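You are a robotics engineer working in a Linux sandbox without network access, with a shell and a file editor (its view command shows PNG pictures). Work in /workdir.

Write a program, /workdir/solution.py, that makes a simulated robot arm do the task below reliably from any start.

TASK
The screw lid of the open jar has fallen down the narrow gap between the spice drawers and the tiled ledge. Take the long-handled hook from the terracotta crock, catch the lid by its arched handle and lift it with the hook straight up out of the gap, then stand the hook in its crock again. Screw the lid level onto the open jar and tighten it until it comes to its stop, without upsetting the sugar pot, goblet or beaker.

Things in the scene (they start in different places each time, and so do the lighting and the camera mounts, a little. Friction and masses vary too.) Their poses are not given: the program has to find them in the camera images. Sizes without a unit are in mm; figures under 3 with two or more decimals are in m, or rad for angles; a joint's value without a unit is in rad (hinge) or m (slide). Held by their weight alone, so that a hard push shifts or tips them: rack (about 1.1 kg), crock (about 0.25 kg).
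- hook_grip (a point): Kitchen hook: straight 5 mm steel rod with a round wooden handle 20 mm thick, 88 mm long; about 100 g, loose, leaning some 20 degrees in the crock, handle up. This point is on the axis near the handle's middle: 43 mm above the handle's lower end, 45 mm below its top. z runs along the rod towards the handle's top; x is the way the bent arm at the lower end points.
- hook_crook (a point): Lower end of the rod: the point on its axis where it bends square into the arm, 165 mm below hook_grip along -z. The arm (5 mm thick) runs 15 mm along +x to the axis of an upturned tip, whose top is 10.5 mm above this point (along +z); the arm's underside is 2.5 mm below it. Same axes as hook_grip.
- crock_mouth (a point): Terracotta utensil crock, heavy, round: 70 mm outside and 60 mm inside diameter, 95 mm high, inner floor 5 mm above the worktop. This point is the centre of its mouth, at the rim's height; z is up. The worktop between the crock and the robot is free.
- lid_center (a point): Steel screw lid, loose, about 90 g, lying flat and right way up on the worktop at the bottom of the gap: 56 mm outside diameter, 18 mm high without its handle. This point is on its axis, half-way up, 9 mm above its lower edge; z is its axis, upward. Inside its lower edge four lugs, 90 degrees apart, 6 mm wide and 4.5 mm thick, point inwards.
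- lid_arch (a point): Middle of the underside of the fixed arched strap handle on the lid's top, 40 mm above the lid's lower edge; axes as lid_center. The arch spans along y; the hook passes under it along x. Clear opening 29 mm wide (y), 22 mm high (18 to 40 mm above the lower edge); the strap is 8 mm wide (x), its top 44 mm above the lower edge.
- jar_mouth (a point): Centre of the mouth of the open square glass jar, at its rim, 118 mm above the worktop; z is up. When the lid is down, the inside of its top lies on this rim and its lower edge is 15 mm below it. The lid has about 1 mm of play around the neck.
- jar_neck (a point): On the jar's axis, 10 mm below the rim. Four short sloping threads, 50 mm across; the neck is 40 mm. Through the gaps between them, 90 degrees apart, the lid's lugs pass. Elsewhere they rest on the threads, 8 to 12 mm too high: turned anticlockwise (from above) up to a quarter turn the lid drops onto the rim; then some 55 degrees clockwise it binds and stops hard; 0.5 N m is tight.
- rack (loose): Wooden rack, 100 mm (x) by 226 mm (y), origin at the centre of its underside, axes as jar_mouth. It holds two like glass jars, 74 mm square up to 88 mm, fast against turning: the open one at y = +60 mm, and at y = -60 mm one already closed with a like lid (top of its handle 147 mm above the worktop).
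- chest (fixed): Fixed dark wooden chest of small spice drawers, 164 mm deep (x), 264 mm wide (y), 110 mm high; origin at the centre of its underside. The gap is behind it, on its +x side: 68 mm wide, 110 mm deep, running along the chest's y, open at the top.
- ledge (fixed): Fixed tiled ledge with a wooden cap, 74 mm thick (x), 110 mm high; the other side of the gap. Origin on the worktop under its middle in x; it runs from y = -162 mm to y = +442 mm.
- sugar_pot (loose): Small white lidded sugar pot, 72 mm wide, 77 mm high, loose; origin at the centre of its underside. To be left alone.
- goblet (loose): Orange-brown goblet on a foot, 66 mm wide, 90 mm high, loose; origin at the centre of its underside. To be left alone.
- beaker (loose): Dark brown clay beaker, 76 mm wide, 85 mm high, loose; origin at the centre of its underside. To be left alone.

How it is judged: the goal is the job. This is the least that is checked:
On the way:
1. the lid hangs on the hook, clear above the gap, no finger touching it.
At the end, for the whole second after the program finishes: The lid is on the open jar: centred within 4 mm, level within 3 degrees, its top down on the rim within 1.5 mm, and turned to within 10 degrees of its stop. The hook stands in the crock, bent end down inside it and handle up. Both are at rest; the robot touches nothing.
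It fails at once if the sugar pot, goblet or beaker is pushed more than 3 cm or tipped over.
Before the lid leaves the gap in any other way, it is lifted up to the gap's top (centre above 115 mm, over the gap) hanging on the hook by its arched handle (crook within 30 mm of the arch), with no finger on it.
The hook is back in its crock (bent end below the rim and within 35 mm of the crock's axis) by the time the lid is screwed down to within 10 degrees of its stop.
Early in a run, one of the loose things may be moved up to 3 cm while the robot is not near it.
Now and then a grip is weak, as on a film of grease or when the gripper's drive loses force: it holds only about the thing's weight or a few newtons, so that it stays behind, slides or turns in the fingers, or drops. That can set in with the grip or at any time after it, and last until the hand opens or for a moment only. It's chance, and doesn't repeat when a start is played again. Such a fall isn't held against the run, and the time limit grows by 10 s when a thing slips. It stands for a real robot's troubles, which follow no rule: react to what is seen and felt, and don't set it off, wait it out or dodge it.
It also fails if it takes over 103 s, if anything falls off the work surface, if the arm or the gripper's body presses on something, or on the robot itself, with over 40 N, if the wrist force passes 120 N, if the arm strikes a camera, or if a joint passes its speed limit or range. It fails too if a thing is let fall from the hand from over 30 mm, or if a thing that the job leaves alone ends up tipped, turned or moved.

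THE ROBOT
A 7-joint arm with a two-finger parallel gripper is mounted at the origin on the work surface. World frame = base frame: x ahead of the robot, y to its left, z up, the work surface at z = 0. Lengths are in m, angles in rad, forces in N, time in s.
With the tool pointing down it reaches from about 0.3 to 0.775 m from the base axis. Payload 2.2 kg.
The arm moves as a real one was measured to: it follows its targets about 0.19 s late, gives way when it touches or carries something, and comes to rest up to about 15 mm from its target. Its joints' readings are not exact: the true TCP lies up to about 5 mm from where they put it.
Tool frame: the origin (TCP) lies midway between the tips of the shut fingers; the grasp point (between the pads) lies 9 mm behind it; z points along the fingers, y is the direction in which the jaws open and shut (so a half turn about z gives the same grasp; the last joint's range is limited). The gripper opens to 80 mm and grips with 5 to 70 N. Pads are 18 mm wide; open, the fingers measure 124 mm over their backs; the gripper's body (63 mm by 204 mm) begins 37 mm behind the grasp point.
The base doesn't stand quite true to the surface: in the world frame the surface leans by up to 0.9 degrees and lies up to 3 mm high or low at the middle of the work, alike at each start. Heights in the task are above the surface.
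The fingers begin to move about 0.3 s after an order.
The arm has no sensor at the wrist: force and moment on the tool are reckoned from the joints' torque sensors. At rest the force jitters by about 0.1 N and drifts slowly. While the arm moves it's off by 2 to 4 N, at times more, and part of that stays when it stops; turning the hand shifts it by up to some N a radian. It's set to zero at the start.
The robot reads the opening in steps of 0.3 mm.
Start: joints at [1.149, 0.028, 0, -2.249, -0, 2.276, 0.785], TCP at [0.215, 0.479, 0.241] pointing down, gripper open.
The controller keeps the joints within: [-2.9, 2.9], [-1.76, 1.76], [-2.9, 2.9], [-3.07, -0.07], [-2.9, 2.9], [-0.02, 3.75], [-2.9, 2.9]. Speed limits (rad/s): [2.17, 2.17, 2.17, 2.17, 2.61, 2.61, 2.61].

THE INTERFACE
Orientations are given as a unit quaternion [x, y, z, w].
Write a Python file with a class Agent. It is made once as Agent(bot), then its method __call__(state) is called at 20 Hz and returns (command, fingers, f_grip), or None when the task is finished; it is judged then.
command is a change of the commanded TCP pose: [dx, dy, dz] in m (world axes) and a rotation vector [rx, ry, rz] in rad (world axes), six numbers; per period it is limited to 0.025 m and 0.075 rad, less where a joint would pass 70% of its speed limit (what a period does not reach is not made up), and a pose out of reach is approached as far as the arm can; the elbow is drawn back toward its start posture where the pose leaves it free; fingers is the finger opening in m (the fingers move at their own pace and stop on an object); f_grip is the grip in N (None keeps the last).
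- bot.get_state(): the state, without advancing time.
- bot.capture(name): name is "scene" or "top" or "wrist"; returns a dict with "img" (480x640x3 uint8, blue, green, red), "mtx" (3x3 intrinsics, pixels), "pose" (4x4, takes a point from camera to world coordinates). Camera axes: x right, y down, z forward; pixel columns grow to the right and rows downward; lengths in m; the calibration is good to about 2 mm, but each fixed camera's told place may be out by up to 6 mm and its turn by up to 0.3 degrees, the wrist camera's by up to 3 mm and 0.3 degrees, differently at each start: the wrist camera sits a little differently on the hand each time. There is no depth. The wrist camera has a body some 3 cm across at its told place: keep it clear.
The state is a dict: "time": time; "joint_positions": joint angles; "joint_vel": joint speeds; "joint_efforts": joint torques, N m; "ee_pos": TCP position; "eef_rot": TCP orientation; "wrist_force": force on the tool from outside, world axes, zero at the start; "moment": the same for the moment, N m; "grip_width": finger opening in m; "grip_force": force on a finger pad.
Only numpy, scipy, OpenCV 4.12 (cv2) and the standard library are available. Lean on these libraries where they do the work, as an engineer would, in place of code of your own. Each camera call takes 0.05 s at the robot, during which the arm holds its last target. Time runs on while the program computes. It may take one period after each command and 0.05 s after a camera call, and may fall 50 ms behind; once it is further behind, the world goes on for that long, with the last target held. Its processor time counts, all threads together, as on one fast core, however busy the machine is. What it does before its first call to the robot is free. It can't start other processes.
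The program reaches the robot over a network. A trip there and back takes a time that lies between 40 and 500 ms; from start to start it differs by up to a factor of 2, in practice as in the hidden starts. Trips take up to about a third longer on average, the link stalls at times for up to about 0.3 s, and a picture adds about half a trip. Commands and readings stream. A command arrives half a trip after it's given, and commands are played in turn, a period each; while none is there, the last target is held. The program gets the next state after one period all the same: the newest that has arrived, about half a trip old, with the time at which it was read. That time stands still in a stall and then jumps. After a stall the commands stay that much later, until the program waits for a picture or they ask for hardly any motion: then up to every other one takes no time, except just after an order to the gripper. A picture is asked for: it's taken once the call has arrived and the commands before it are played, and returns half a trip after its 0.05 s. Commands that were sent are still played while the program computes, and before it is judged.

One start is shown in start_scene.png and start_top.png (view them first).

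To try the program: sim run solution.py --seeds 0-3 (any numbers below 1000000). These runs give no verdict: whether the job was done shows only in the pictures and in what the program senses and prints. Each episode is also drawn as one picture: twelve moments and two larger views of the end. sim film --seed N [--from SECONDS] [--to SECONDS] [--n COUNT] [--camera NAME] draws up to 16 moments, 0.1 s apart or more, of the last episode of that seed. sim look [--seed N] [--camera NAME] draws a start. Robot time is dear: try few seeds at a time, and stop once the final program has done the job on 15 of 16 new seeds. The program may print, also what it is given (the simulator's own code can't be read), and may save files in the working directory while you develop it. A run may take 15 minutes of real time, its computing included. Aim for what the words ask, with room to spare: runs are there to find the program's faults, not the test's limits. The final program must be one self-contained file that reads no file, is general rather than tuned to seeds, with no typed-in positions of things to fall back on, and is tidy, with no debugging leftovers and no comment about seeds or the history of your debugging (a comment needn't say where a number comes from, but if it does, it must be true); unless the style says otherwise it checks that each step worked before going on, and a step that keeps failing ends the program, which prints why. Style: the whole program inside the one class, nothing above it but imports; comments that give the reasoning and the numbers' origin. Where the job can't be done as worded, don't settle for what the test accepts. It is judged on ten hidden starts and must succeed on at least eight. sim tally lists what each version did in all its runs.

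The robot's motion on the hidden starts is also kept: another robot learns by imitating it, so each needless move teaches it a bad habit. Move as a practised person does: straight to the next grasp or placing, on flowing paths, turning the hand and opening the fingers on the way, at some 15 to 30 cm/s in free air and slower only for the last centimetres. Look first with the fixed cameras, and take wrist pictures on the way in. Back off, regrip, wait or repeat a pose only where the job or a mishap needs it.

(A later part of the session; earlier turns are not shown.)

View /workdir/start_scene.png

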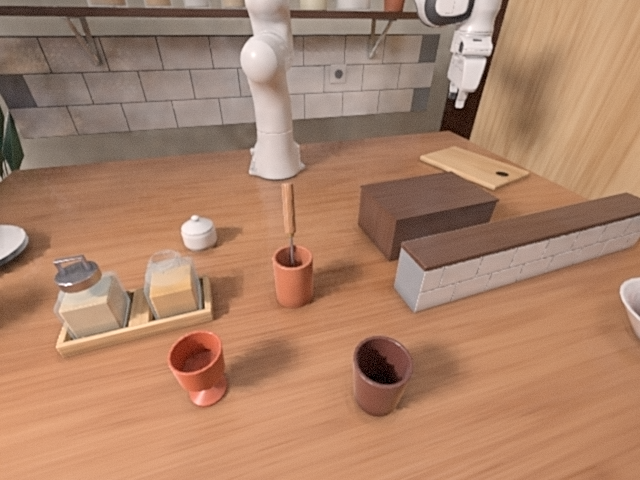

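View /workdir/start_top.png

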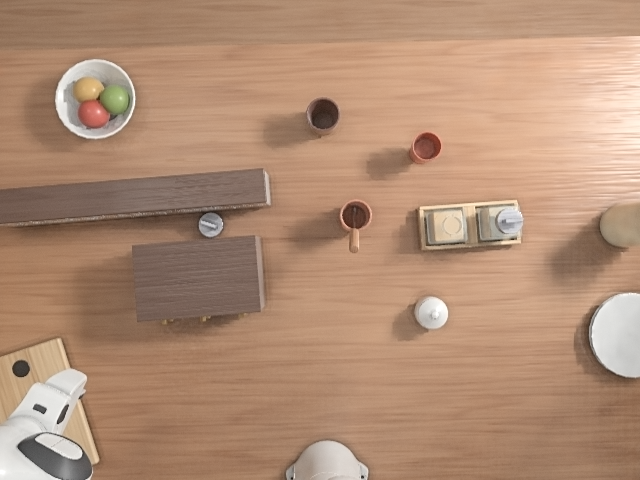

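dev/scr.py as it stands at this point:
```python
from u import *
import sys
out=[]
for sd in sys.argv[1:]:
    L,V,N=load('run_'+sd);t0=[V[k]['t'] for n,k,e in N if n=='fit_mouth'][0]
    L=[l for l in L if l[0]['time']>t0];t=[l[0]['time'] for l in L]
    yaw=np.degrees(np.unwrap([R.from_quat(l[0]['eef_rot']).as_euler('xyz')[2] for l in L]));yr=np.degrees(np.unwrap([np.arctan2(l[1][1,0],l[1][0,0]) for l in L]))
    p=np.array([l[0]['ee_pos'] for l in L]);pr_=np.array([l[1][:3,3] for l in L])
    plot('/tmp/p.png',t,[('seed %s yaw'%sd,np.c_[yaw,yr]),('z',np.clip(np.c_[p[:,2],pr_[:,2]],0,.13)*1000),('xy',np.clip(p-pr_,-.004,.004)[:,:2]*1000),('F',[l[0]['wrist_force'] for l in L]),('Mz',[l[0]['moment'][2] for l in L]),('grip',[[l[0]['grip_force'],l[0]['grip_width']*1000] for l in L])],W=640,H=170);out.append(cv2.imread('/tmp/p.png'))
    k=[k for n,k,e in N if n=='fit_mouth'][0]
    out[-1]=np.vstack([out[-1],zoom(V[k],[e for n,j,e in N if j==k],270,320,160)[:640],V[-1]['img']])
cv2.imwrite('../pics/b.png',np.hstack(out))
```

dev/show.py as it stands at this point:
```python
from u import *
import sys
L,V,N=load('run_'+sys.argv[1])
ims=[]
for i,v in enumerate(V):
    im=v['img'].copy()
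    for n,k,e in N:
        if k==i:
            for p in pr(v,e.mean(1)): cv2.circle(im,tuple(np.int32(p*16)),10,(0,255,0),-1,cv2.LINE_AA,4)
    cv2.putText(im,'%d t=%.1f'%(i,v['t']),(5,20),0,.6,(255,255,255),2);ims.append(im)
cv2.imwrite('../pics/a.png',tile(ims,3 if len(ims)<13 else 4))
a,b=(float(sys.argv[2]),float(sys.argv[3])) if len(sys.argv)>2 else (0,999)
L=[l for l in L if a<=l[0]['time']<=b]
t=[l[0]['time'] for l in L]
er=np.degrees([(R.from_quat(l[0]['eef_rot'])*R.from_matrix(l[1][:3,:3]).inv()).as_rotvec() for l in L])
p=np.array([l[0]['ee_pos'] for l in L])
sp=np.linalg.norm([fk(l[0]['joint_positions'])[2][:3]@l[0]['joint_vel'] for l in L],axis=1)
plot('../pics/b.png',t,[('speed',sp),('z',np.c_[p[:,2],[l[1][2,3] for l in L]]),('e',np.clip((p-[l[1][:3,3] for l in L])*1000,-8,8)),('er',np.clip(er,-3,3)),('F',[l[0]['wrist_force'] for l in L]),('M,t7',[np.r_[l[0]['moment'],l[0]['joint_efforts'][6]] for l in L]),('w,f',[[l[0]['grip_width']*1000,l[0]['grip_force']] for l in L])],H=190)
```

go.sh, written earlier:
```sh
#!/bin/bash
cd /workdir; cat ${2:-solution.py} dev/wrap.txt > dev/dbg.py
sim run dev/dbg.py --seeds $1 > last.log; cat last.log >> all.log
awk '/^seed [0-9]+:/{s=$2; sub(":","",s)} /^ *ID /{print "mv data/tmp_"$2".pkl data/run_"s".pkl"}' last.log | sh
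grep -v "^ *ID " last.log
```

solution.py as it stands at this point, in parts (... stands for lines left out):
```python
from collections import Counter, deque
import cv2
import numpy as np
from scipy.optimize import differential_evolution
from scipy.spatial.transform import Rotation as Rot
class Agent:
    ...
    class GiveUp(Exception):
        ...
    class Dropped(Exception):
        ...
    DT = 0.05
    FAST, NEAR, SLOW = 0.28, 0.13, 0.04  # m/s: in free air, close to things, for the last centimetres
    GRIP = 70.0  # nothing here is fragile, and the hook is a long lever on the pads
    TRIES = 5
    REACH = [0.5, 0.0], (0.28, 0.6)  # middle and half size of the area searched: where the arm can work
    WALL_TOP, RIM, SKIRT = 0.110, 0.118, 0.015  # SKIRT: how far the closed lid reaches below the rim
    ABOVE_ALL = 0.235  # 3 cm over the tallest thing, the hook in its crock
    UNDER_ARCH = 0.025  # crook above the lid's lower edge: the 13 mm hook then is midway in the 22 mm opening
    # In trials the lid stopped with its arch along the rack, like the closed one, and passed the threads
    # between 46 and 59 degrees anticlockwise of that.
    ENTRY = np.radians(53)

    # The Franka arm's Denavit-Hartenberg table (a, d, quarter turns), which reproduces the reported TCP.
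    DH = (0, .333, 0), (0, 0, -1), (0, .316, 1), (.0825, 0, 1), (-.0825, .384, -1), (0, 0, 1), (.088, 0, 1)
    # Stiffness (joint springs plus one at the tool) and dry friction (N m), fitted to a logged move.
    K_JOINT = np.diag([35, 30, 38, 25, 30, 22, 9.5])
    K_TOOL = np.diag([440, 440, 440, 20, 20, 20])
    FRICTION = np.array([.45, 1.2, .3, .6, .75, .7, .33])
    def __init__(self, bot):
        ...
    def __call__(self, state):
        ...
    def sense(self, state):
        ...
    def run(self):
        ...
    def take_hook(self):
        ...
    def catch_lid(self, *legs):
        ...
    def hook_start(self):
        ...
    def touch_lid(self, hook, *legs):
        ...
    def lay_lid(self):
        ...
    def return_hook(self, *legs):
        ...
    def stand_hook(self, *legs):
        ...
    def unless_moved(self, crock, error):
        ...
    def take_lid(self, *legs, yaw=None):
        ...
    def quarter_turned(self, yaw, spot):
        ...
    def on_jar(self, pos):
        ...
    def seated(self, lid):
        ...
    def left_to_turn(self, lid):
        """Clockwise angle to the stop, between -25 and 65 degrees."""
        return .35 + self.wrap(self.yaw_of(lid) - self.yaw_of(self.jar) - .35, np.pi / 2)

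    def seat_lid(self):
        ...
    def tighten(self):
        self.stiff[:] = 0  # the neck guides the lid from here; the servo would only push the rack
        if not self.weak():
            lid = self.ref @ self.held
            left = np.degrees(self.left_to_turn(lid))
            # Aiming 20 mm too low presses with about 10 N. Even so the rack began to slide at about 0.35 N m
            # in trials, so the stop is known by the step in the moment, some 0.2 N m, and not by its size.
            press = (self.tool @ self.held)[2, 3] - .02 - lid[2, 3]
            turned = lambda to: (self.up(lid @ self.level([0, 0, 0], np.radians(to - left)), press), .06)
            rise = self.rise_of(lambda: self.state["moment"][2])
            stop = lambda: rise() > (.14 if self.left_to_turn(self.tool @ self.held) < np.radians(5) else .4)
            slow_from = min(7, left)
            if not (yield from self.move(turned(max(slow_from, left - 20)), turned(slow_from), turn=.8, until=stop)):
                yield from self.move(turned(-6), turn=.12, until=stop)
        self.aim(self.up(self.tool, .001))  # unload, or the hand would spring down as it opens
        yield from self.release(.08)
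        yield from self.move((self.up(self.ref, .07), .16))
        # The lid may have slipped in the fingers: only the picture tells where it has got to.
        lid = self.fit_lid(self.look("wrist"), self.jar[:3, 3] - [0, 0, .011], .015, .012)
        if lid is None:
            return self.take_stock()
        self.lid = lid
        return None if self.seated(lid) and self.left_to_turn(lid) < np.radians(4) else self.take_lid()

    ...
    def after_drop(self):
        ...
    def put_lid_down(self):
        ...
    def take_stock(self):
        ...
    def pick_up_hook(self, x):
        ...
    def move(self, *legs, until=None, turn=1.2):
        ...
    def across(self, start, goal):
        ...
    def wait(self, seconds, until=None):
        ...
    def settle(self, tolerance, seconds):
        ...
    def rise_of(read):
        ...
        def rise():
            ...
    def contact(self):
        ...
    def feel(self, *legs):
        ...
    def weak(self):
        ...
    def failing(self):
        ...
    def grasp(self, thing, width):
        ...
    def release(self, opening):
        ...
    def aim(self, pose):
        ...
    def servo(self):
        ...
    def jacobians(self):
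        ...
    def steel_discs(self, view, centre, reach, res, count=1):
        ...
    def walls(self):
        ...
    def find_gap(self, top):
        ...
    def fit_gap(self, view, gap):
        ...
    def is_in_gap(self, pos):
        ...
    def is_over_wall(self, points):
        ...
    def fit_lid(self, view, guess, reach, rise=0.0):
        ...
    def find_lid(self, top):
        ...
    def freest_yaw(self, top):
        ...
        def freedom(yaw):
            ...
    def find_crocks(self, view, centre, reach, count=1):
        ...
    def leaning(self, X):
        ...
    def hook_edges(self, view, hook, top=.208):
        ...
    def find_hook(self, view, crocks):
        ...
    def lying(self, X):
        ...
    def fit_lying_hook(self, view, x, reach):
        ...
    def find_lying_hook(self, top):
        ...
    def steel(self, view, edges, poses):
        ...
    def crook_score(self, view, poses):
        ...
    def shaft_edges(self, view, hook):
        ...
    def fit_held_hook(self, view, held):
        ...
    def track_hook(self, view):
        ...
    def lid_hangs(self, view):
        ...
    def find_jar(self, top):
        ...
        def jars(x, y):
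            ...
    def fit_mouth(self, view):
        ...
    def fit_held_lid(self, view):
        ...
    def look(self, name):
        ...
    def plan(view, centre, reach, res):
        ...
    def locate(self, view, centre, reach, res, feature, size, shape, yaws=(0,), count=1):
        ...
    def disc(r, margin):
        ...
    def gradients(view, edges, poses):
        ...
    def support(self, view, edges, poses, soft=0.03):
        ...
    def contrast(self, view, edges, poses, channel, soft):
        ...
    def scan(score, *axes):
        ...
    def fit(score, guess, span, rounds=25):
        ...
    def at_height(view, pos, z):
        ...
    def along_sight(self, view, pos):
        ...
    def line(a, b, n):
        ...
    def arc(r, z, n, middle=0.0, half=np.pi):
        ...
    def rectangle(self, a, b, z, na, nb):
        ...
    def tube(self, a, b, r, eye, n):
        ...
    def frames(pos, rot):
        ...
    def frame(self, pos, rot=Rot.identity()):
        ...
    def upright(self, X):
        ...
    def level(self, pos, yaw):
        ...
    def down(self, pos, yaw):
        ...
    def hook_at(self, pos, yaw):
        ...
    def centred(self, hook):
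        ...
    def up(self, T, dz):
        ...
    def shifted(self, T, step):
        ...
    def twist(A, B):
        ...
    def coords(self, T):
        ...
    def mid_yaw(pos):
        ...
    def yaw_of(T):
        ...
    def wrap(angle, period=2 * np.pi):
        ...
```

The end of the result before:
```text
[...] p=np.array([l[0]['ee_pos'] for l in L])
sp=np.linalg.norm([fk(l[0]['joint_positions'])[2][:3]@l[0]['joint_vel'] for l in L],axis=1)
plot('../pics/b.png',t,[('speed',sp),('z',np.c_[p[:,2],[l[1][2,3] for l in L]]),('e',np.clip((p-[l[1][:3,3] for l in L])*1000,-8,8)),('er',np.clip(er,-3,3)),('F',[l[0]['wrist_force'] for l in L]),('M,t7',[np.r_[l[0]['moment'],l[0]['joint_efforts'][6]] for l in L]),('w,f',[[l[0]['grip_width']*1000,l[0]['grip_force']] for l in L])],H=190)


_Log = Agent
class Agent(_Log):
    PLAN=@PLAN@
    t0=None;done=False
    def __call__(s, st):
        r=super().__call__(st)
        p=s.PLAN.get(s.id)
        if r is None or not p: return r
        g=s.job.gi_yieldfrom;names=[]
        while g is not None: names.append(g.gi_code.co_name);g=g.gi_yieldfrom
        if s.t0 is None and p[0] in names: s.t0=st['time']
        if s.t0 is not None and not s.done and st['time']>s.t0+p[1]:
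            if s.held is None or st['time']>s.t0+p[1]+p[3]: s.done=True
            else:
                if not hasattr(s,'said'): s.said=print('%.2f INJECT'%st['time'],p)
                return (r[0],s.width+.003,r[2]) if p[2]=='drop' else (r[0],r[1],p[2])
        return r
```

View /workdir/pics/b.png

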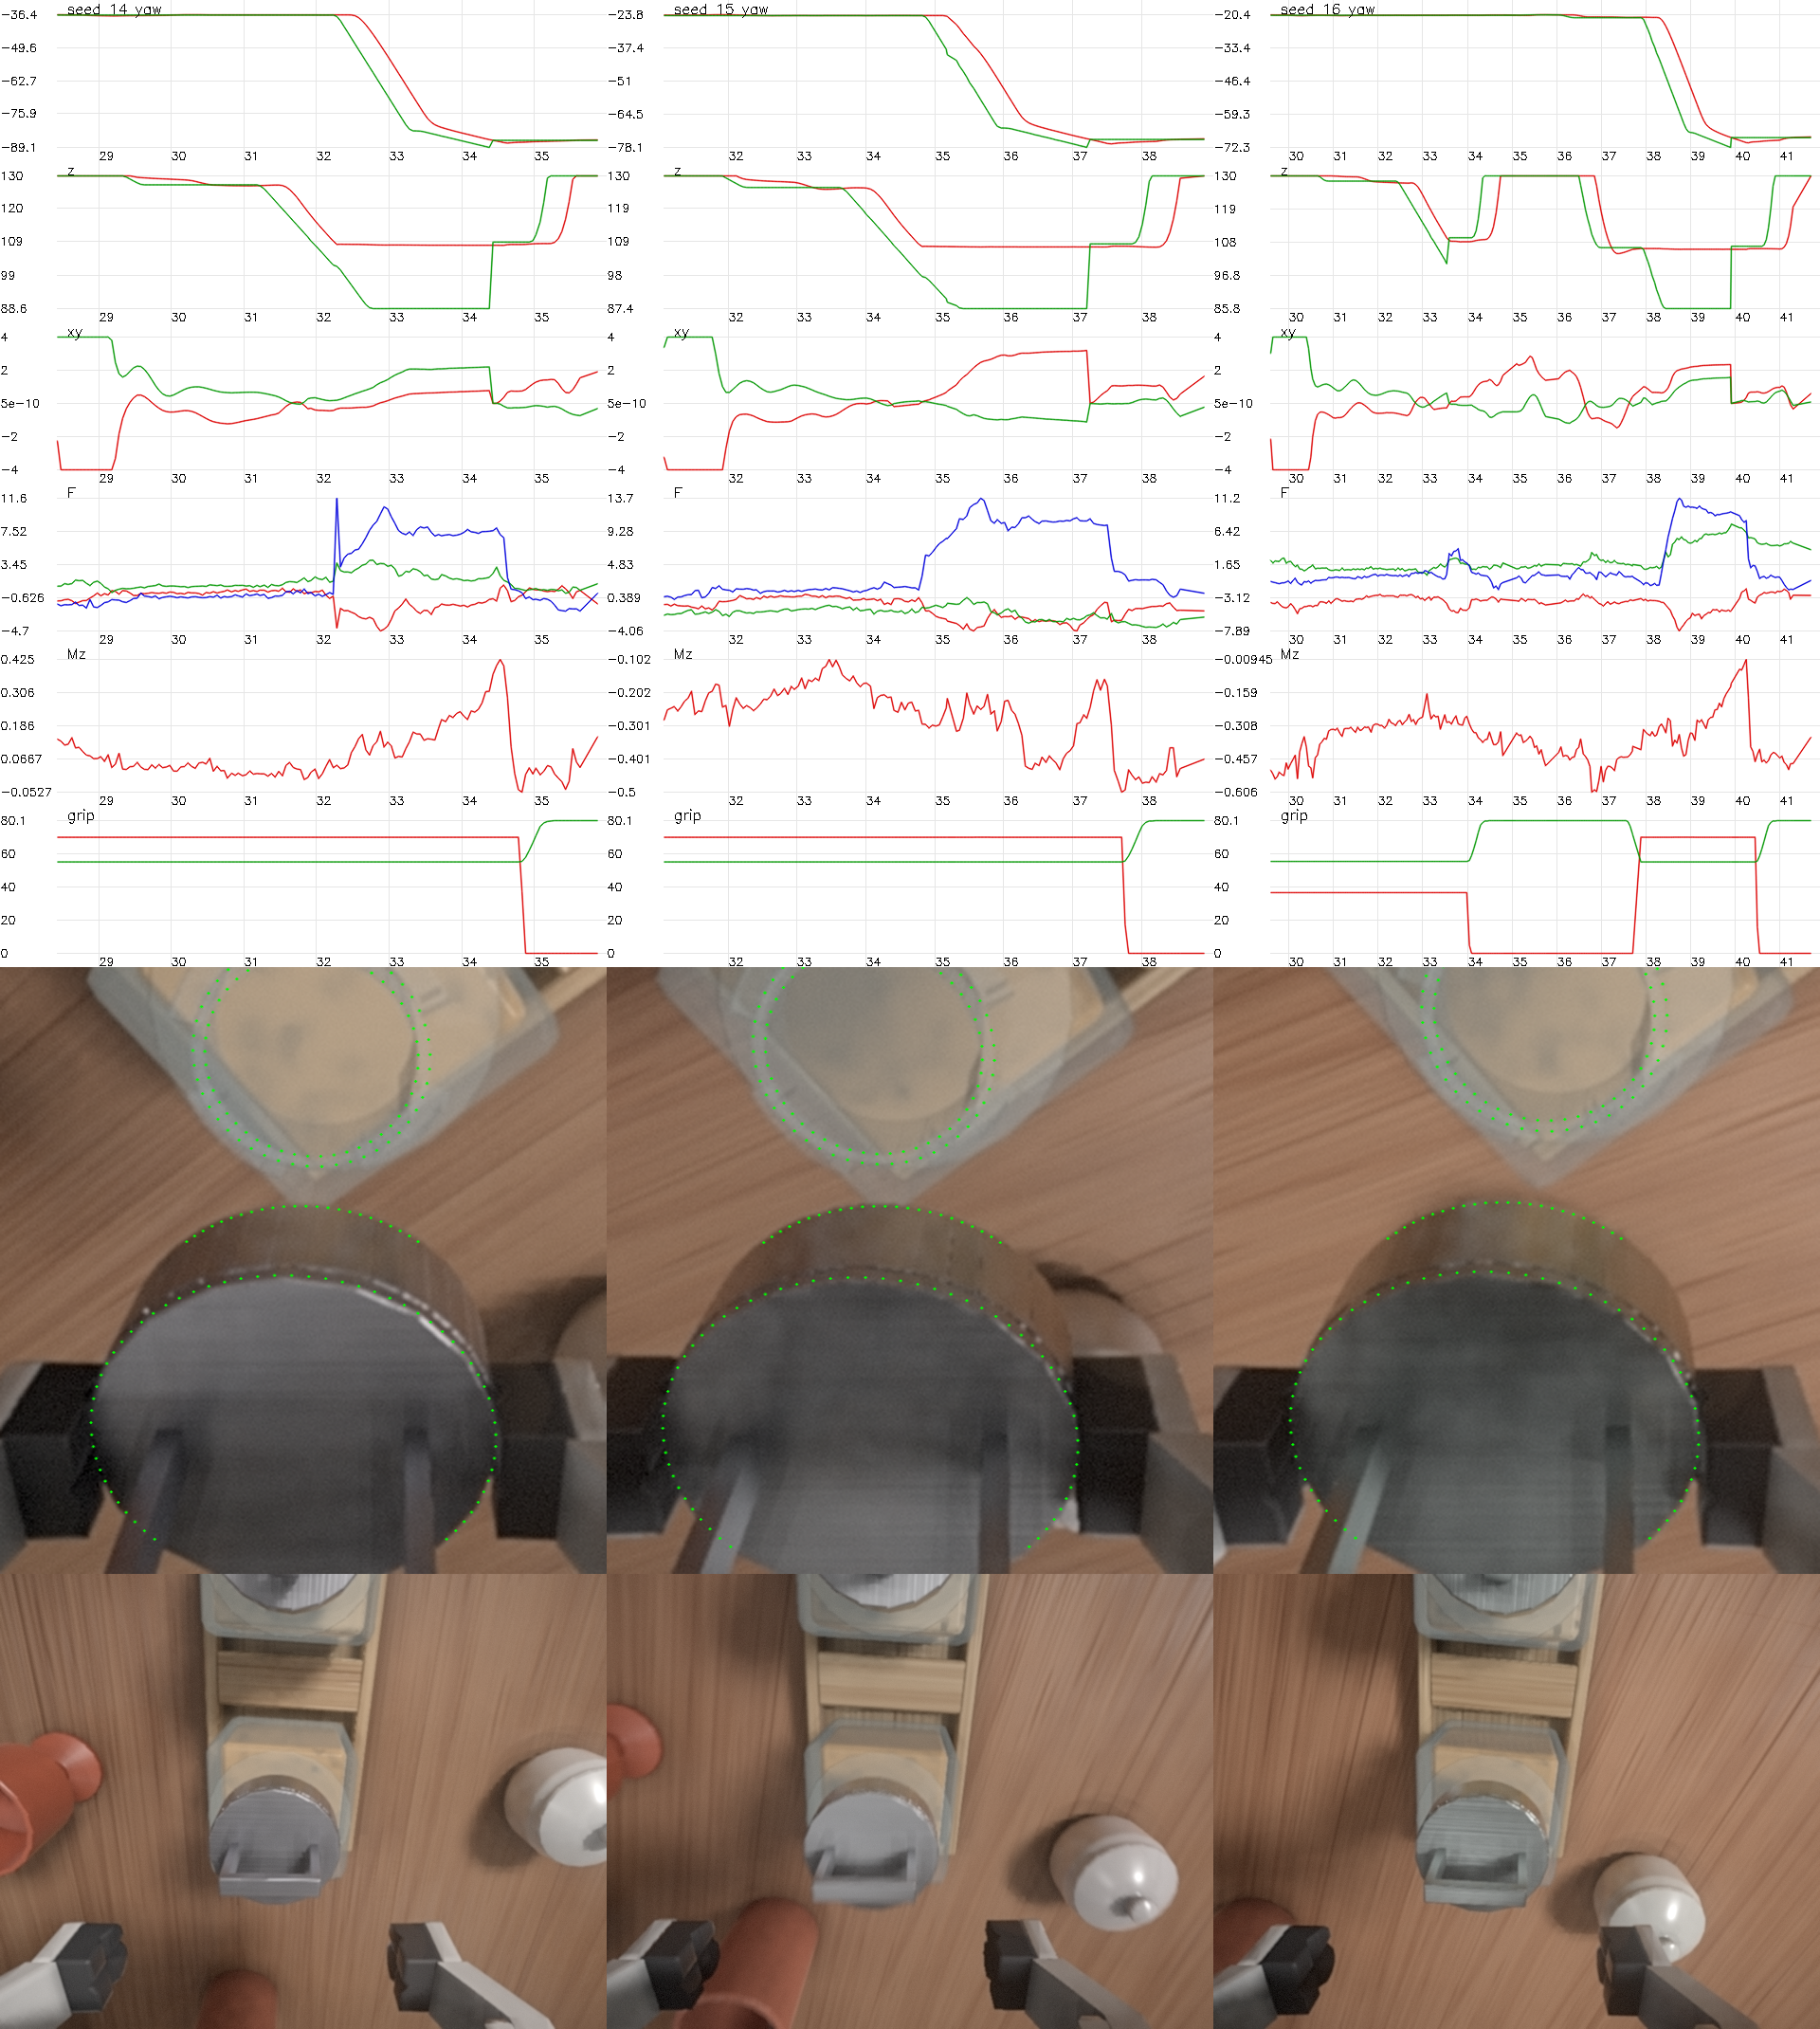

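```bash
cd /workdir && cat solution.py > dev/exp_tight.py && cat >> dev/exp_tight.py <<'P'

_S = Agent
class Agent(_S):
    second=False
    def tighten(self):
        if not self.second:
            r = yield from _S.tighten(self)
            if r is None:
                self.second=True
                return self.take_lid()
            return r
        self.stiff[:] = 0
        lid = self.ref @ self.held
        turned = lambda a: (self.up(lid @ self.level([0, 0, 0], np.radians(a)), -.075), .06)
        yield from self.move(turned(0))
        yield from self.wait(.5)
        yield from self.move(turned(-12), turn=.1)
        yield from self.wait(.6)
        yield from self.move((self.up(self.tool@self.held,.001),.1))
        yield from self.wait(.5)
        yield from self.release(.08)
        yield from self.move((self.up(self.ref, .07), .16))
        self.lid = self.fit_lid(self.look("wrist"), self.jar[:3, 3] - [0, 0, .011], .015, .012)
for _n,_f in vars(_S).items():
    if not _n.startswith('__') and _n not in vars(Agent): setattr(Agent,_n,_f)
P
./go.sh 14-15 dev/exp_tight.py | grep -E "seed|peaks|tighten|Trace|Error"; cd dev;  python3 scr.py 14 15; cat t1.py u.py
```

View /workdir/pics/b.png

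```text
seed 14: ran (48.65 s, 0.33 s of it while the program computed)
  peaks (forces smoothed over 0.04 s; joint_speed as a share of its limit): {'wrist_N': 47.48, 'joint_speed': 0.53}
    32.20 seat_lid -> tighten 
    35.73 tighten -> take_lid final [ 0.0014 -0.0021  0.0004] rel 3.0
    39.72 take_lid -> tighten 
    47.25 tighten -> None final [ 0.0139 -0.0081 -0.0013] rel -6.6
seed 15: ran (52.28 s, 0.53 s of it while the program computed)
  peaks (forces smoothed over 0.04 s; joint_speed as a share of its limit): {'wrist_N': 46.31, 'joint_speed': 0.59}
    34.86 seat_lid -> tighten 
    39.02 tighten -> take_lid final [ 0.0033 -0.0023 -0.0005] rel 2.1
    43.19 take_lid -> tighten 
    50.87 tighten -> None final [ 0.0152 -0.0039  0.0004] rel -8.7
seed 14 drawn, picture: /workdir/pics/film_62_14.png
seed 15 drawn, picture: /workdir/pics/film_62_15.png
from u import *
exec(open('../solution.py').read()+open('wrap.txt').read())
class B:
    def capture(s,n): return dict(s.v)
    def get_state(s): return s.st
def get(v,L):
    b=B();b.v=v;b.st=L[0][0];a=Agent(b);a.ref=np.eye(4);a.id=1
    if v.get('tool') is not None:a.mount=np.linalg.solve(v['tool'],v['pose'])
    a.held=v.get('held');return a,a.look(v.get('name','top'))
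import pickle,cv2,numpy as np
from scipy.spatial.transform import Rotation as R
np.set_printoptions(precision=4,suppress=True,linewidth=170)
def load(n): return pickle.load(open(f'/workdir/data/{n}.pkl','rb'))
def bp(c,u,v,z):
    d=c['pose'][:3,:3]@np.linalg.solve(c['mtx'],[u,v,1]);o=c['pose'][:3,3];return o+d*(z-o[2])/d[2]
def pr(c,P):
    q=(np.asarray(P)-c['pose'][:3,3])@c['pose'][:3,:3]@c['mtx'].T;return q[...,:2]/q[...,2:]
def tile(ims,n):
    ims=list(ims)
    while len(ims)%n: ims.append(ims[0]*0)
    return np.vstack([np.hstack(ims[i:i+n]) for i in range(0,len(ims),n)])
def plot(path,t,panels,W=1500,H=220):
    out=[]
    cols=[(0,0,220),(0,150,0),(220,0,0),(0,150,200),(180,0,180),(150,150,0),(0,0,0)]
    t=np.asarray(t)
    for name,Y in panels:
        Y=np.asarray(Y,float).reshape(len(t),-1);im=np.full((H,W,3),255,np.uint8)
        lo,hi=Y.min(),Y.max()+1e-9
        X=lambda x:60+(x-t[0])/(t[-1]-t[0])*(W-70); Yy=lambda y:H-15-(y-lo)/(hi-lo)*(H-30)
        st=1 if t[-1]-t[0]<35 else 5
        for x in np.arange(np.ceil(t[0]),t[-1],st):
            cv2.line(im,(int(X(x)),0),(int(X(x)),H),(230,230,230));cv2.putText(im,'%d'%x,(int(X(x)),H-2),0,.4,(0,0,0))
        for y in np.linspace(lo,hi,5):
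            cv2.line(im,(60,int(Yy(y))),(W,int(Yy(y))),(230,230,230));cv2.putText(im,'%.3g'%y,(0,int(Yy(y))+4),0,.4,(0,0,0))
        for k in range(Y.shape[1]): cv2.polylines(im,[np.int32(np.c_[X(t),Yy(Y[:,k])]*16)],False,cols[k%7],1,cv2.LINE_AA,4)
        cv2.putText(im,name,(70,14),0,.5,(0,0,0));out.append(im)
    cv2.imwrite(path,np.vstack(out))
DH=[(0,.333,0),(0,0,-np.pi/2),(0,.316,np.pi/2),(.0825,0,np.pi/2),(-.0825,.384,-np.pi/2),(0,0,np.pi/2),(.088,0,np.pi/2)]
def fk(q,L=.107+.1034+.009):
    T=np.eye(4);Z=[];O=[]
    for (a,d,al),t in zip(DH,q):
        ca,sa,c,s=np.cos(al),np.sin(al),np.cos(t),np.sin(t)
        T=T@np.array([[c,-s,0,a],[s*ca,c*ca,-sa,-d*sa],[s*sa,c*sa,ca,d*ca],[0,0,0,1]]);Z.append(T[:3,2]);O.append(T[:3,3])
    p=T[:3,3]+T[:3,2]*L;Rm=T[:3,:3]@R.from_euler('z',-np.pi/4).as_matrix()
    Z=np.array(Z);O=np.array(O)
    return p,Rm,np.vstack([np.cross(Z,p-O).T,Z.T])
MASS=[4.97,.647,3.23,3.59,1.23,1.67,.735+.9]
COM=[(0.004,.002,-.05),(-.003,-.029,.003),(.0275,.039,-.0665),(-.053,.104,.027),(-.012,.041,-.038),(.06,-.014,-.01),(.005,-.002,.11)]
INR=[.02,.02,.03,.025,.025,.004,.008]
def mass(q):
    T=np.eye(4);Z=[];O=[];M=np.eye(7)*.1
    for k,((a,d,al),t) in enumerate(zip(DH,q)):
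        ca,sa,c,s=np.cos(al),np.sin(al),np.cos(t),np.sin(t)
        T=T@np.array([[c,-s,0,a],[s*ca,c*ca,-sa,-d*sa],[s*sa,c*sa,ca,d*ca],[0,0,0,1]]);Z.append(T[:3,2]);O.append(T[:3,3])
        p=T[:3,:3]@COM[k]+T[:3,3];Jv=np.cross(Z,p-np.array(O)).T;Jw=np.array(Z).T
        M[:k+1,:k+1]+=MASS[k]*Jv.T@Jv+INR[k]*Jw.T@Jw
    return M
def zoom(v,edges,x,y,h,S=640,g=1):
    o=np.array([x-h,y-h]);im=cv2.warpAffine(v['img'],np.float32([[1,0,-o[0]],[0,1,-o[1]]]),(2*h,2*h));k=S/(2*h);im=cv2.resize(np.uint8(255*(im/255)**g),(S,S),interpolation=cv2.INTER_CUBIC)
    for e in edges:
        for p in pr(v,e.mean(1)): cv2.circle(im,tuple(np.int32(((p-o+.5)*k-.5)*16)),14,(0,255,0),-1,cv2.LINE_AA,4)
    return im
```

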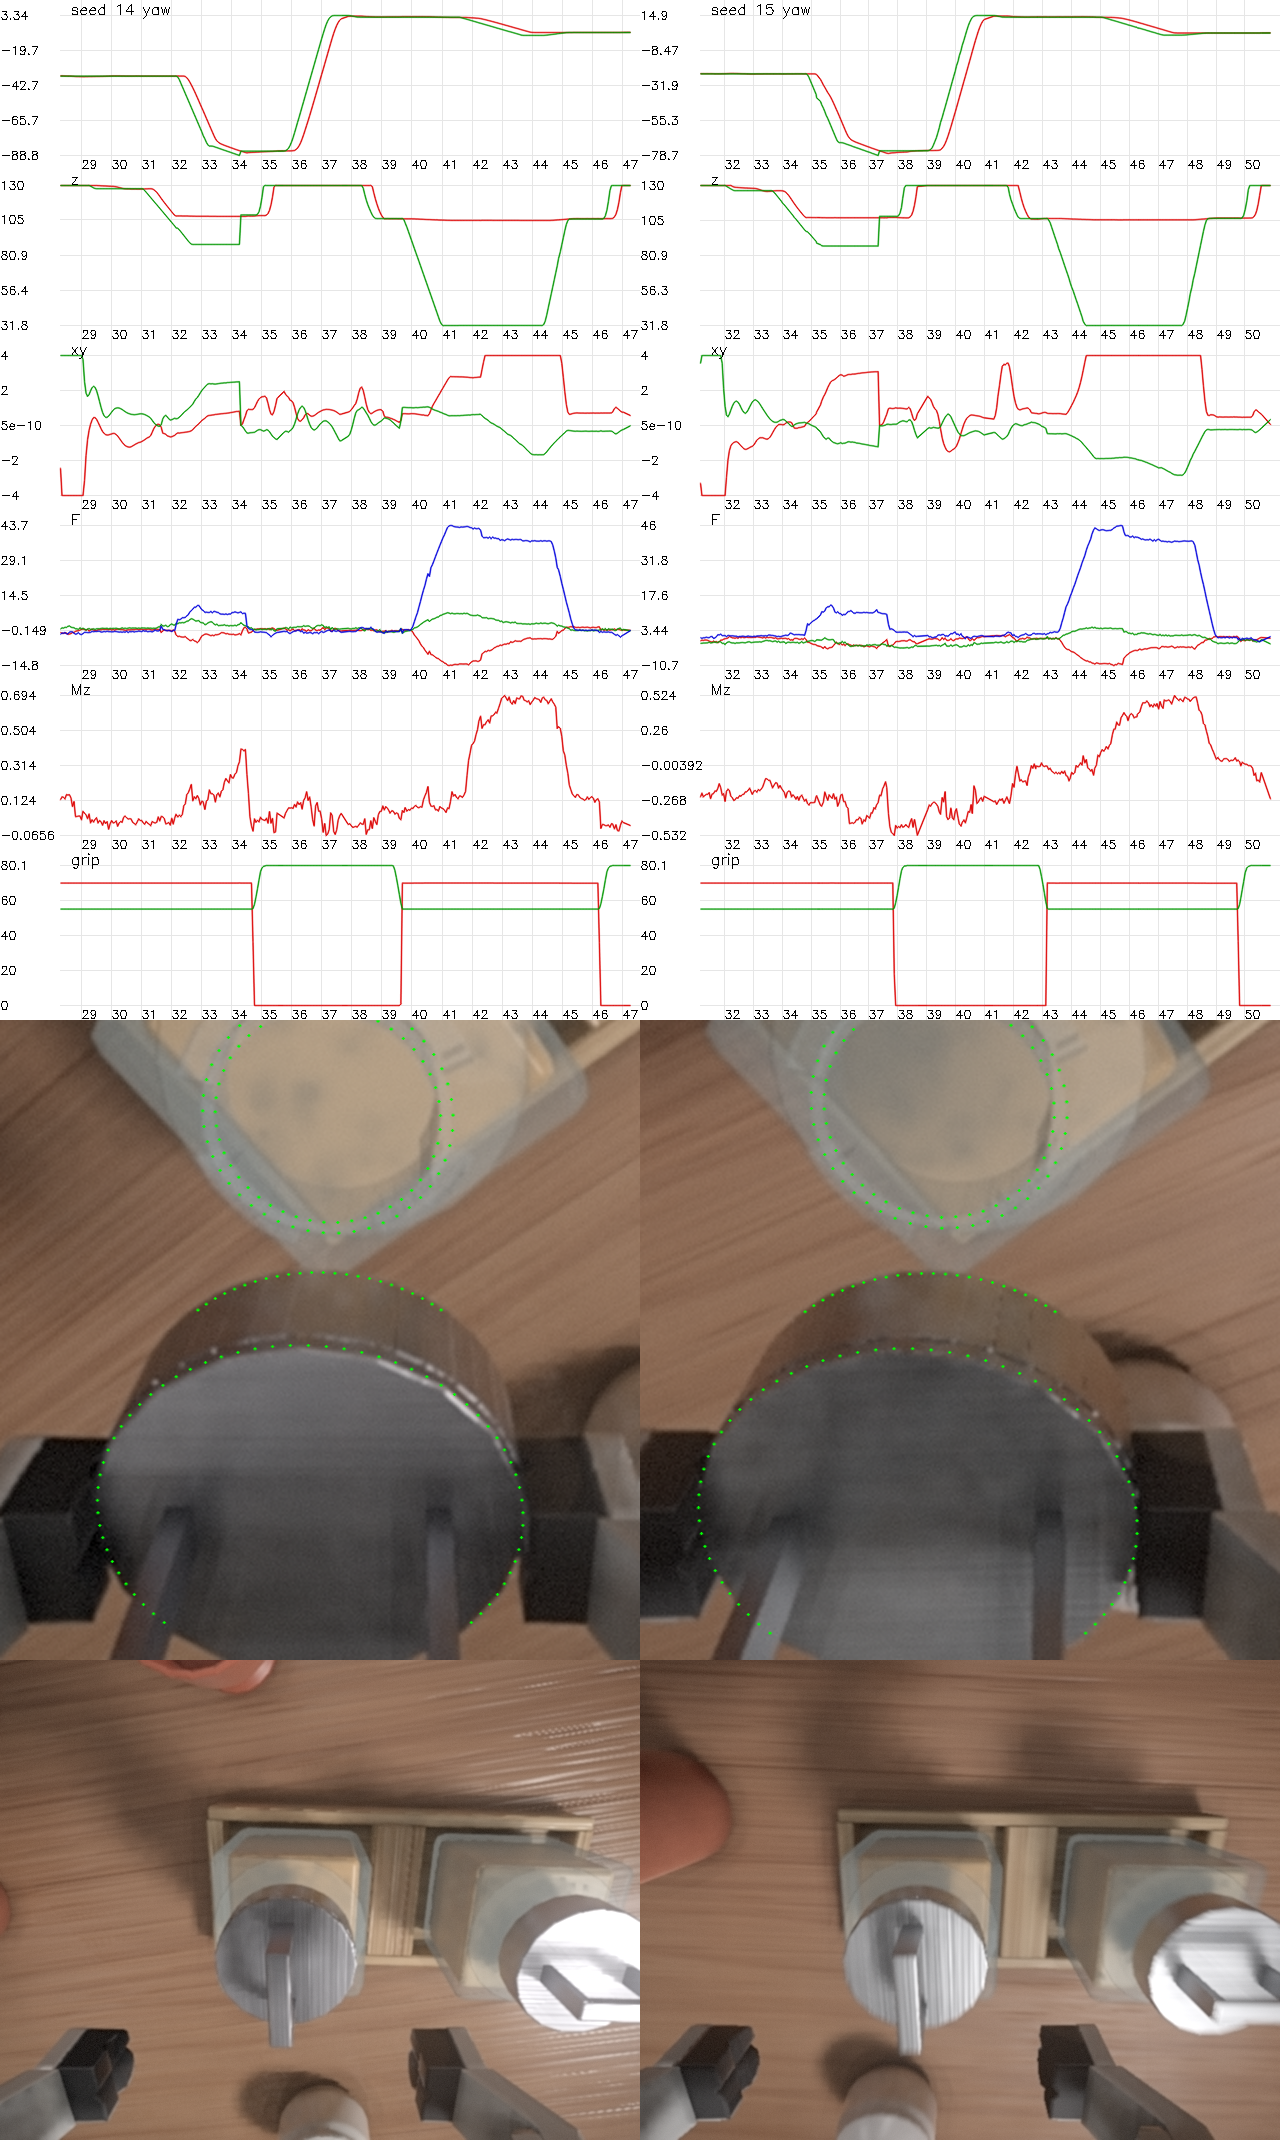

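```bash
cd /workdir/dev && cat > rel.py <<'P'
from t1 import *
import sys,io,contextlib
ims=[]
for sd in sys.argv[1:]:
    L,V,N=load('run_'+sd)
    km=[k for n,k,e in N if n=='fit_mouth'][0]
    e=[e for n,k,e in N if n=='fit_mouth'][0];mouth=e.mean((0,1))
    e=[e for n,k,e in N if n=='find_jar'][-1];d=e[9,1]-e[0,0];yaw0=np.arctan2(d[1],d[0])
    for k in range(km+1,len(V)):
        if V[k]['name']!='wrist' or V[k]['held'] is not None: continue
        a,v=get(V[k],L)
        with contextlib.redirect_stdout(io.StringIO()):
            lid=a.fit_lid(v,mouth-[0,0,.011],.025,.012)
            if lid is None: continue
            E=np.vstack([a.rectangle(.1,.226,.018,10,20)])-[0,.06,0]
            f=lambda X:a.support(v,E,a.upright(X))
            x,sc=a.scan(f,lid[0,3]+np.linspace(-.003,.003,7),lid[1,3]+np.linspace(-.003,.003,7),0,yaw0+np.radians(np.arange(-14,4,.5)))
            x,sc=a.fit(f,x,[.002,.002,.004,.02],30)
        T=a.upright(x[None])[0]
        print(sd,k,'rack turned %.1f  lid-rack %.1f  score %.2f'%(np.degrees(x[3]-yaw0),np.degrees(a.wrap(a.yaw_of(lid)-x[3],np.pi/2)),sc))
        ims.append(zoom(V[k],[E@T[:3,:3].T+T[:3,3],a.rectangle(.008,.036,.044,3,12)@lid[:3,:3].T+lid[:3,3]],320,240,240,560))
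cv2.imwrite('../pics/a.png',tile(ims,3 if len(ims)<10 else 4))
P
python3 rel.py 14 15 16
```

View /workdir/pics/a.png

```text
14 8 rack turned -0.6  lid-rack 3.6  score 0.40
14 9 rack turned -1.2  lid-rack 3.1  score 0.41
14 10 rack turned -10.4  lid-rack 3.9  score 0.45
15 8 rack turned -3.1  lid-rack 5.2  score 0.34
15 9 rack turned -0.5  lid-rack 1.9  score 0.43
15 10 rack turned -10.8  lid-rack 2.2  score 0.39
16 8 rack turned 1.8  lid-rack -38.6  score 0.33
16 9 rack turned 1.6  lid-rack -39.5  score 0.33
16 10 rack turned 0.5  lid-rack 1.6  score 0.38
```

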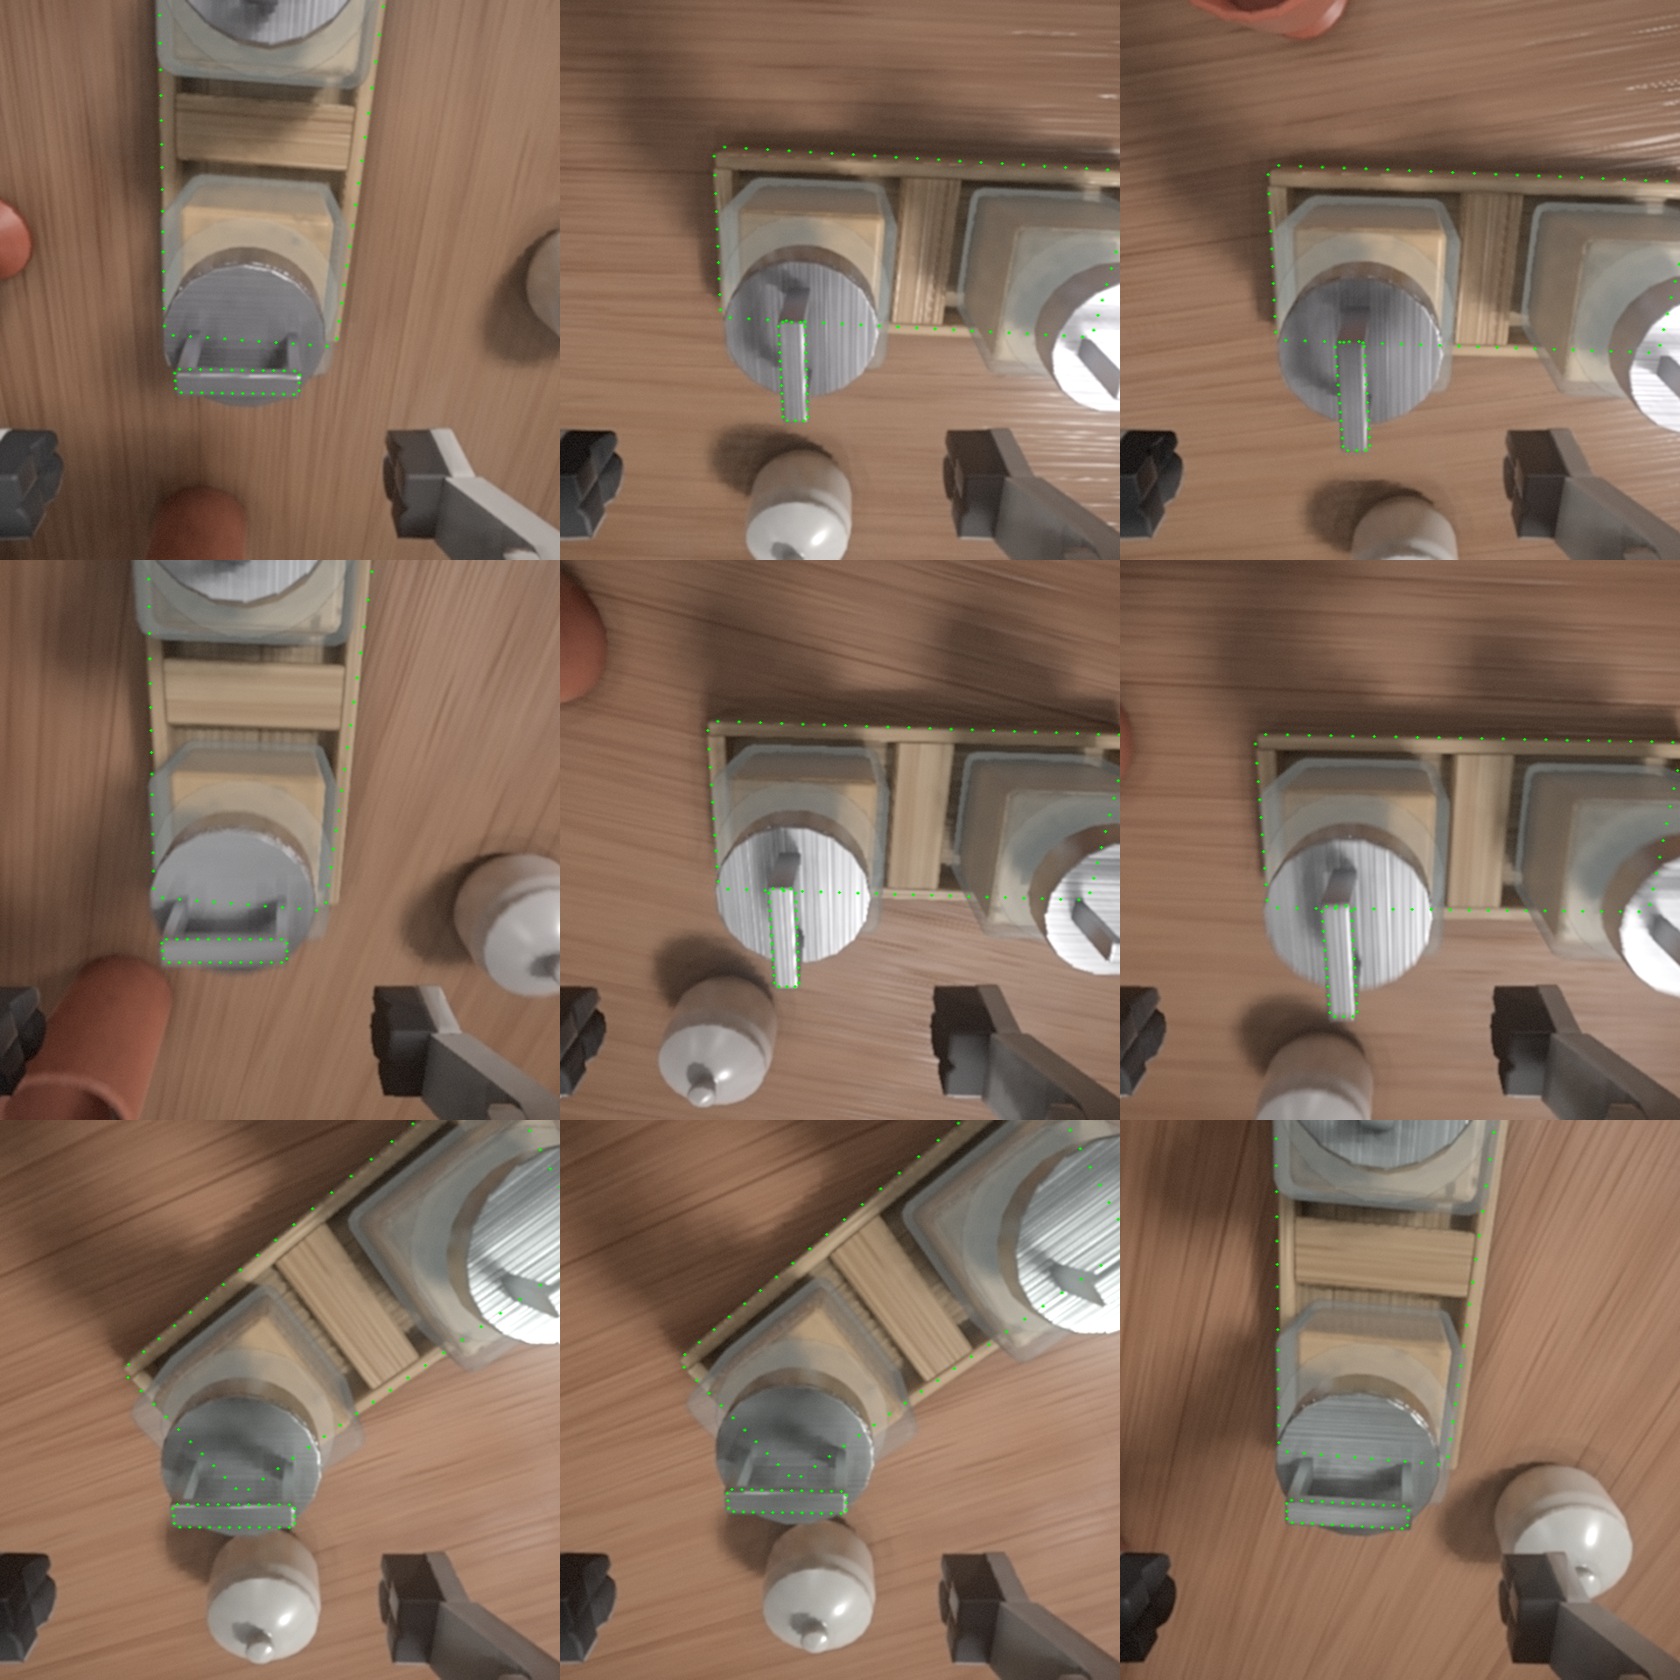

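```bash
cd /workdir && python3 - <<'P'
s=open('solution.py').read()
s=s.replace('''    # In trials the lid stopped with its arch along the rack, like the closed one, and passed the threads
    # between 46 and 59 degrees anticlockwise of that.
    ENTRY = np.radians(53)
''','''    # The lid's yaw on the rack, modulo a quarter turn. In trials it passed the threads between 46 and 59
    # degrees, and met its stop between 0 and 4.
    ENTRY, STOP = np.radians([53, 2.5])
''')
s=s.replace('''self.wrap(self.yaw_of(lid) - self.yaw_of(self.jar) - .35, np.pi / 2)''','''self.wrap(self.yaw_of(lid) - self.yaw_of(self.jar) - self.STOP - .35, np.pi / 2)''')
s=s.replace('''            # Aiming 20 mm too low presses with about 10 N. Even so the rack began to slide at about 0.35 N m
            # in trials, so the stop is known by the step in the moment, some 0.2 N m, and not by its size.
''','''            # Aiming 20 mm too low presses with about 10 N. Even so the rack began to slide at about 0.35 N m
            # in trials, so the stop is known by the moment's sudden rise rather than by its size. (Under a
            # 40 N press, 0.6 N m took the lid no further.)
''')
s=s.replace("self.left_to_turn(self.tool @ self.held) < np.radians(5) else .4","self.left_to_turn(self.tool @ self.held) < np.radians(3) else .4")
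s=s.replace("slow_from = min(7, left)","slow_from = min(5, left)")
open('solution.py','w').write(s)
P
cd dev; python3 show.py 16 0 35
```

View /workdir/pics/b.png

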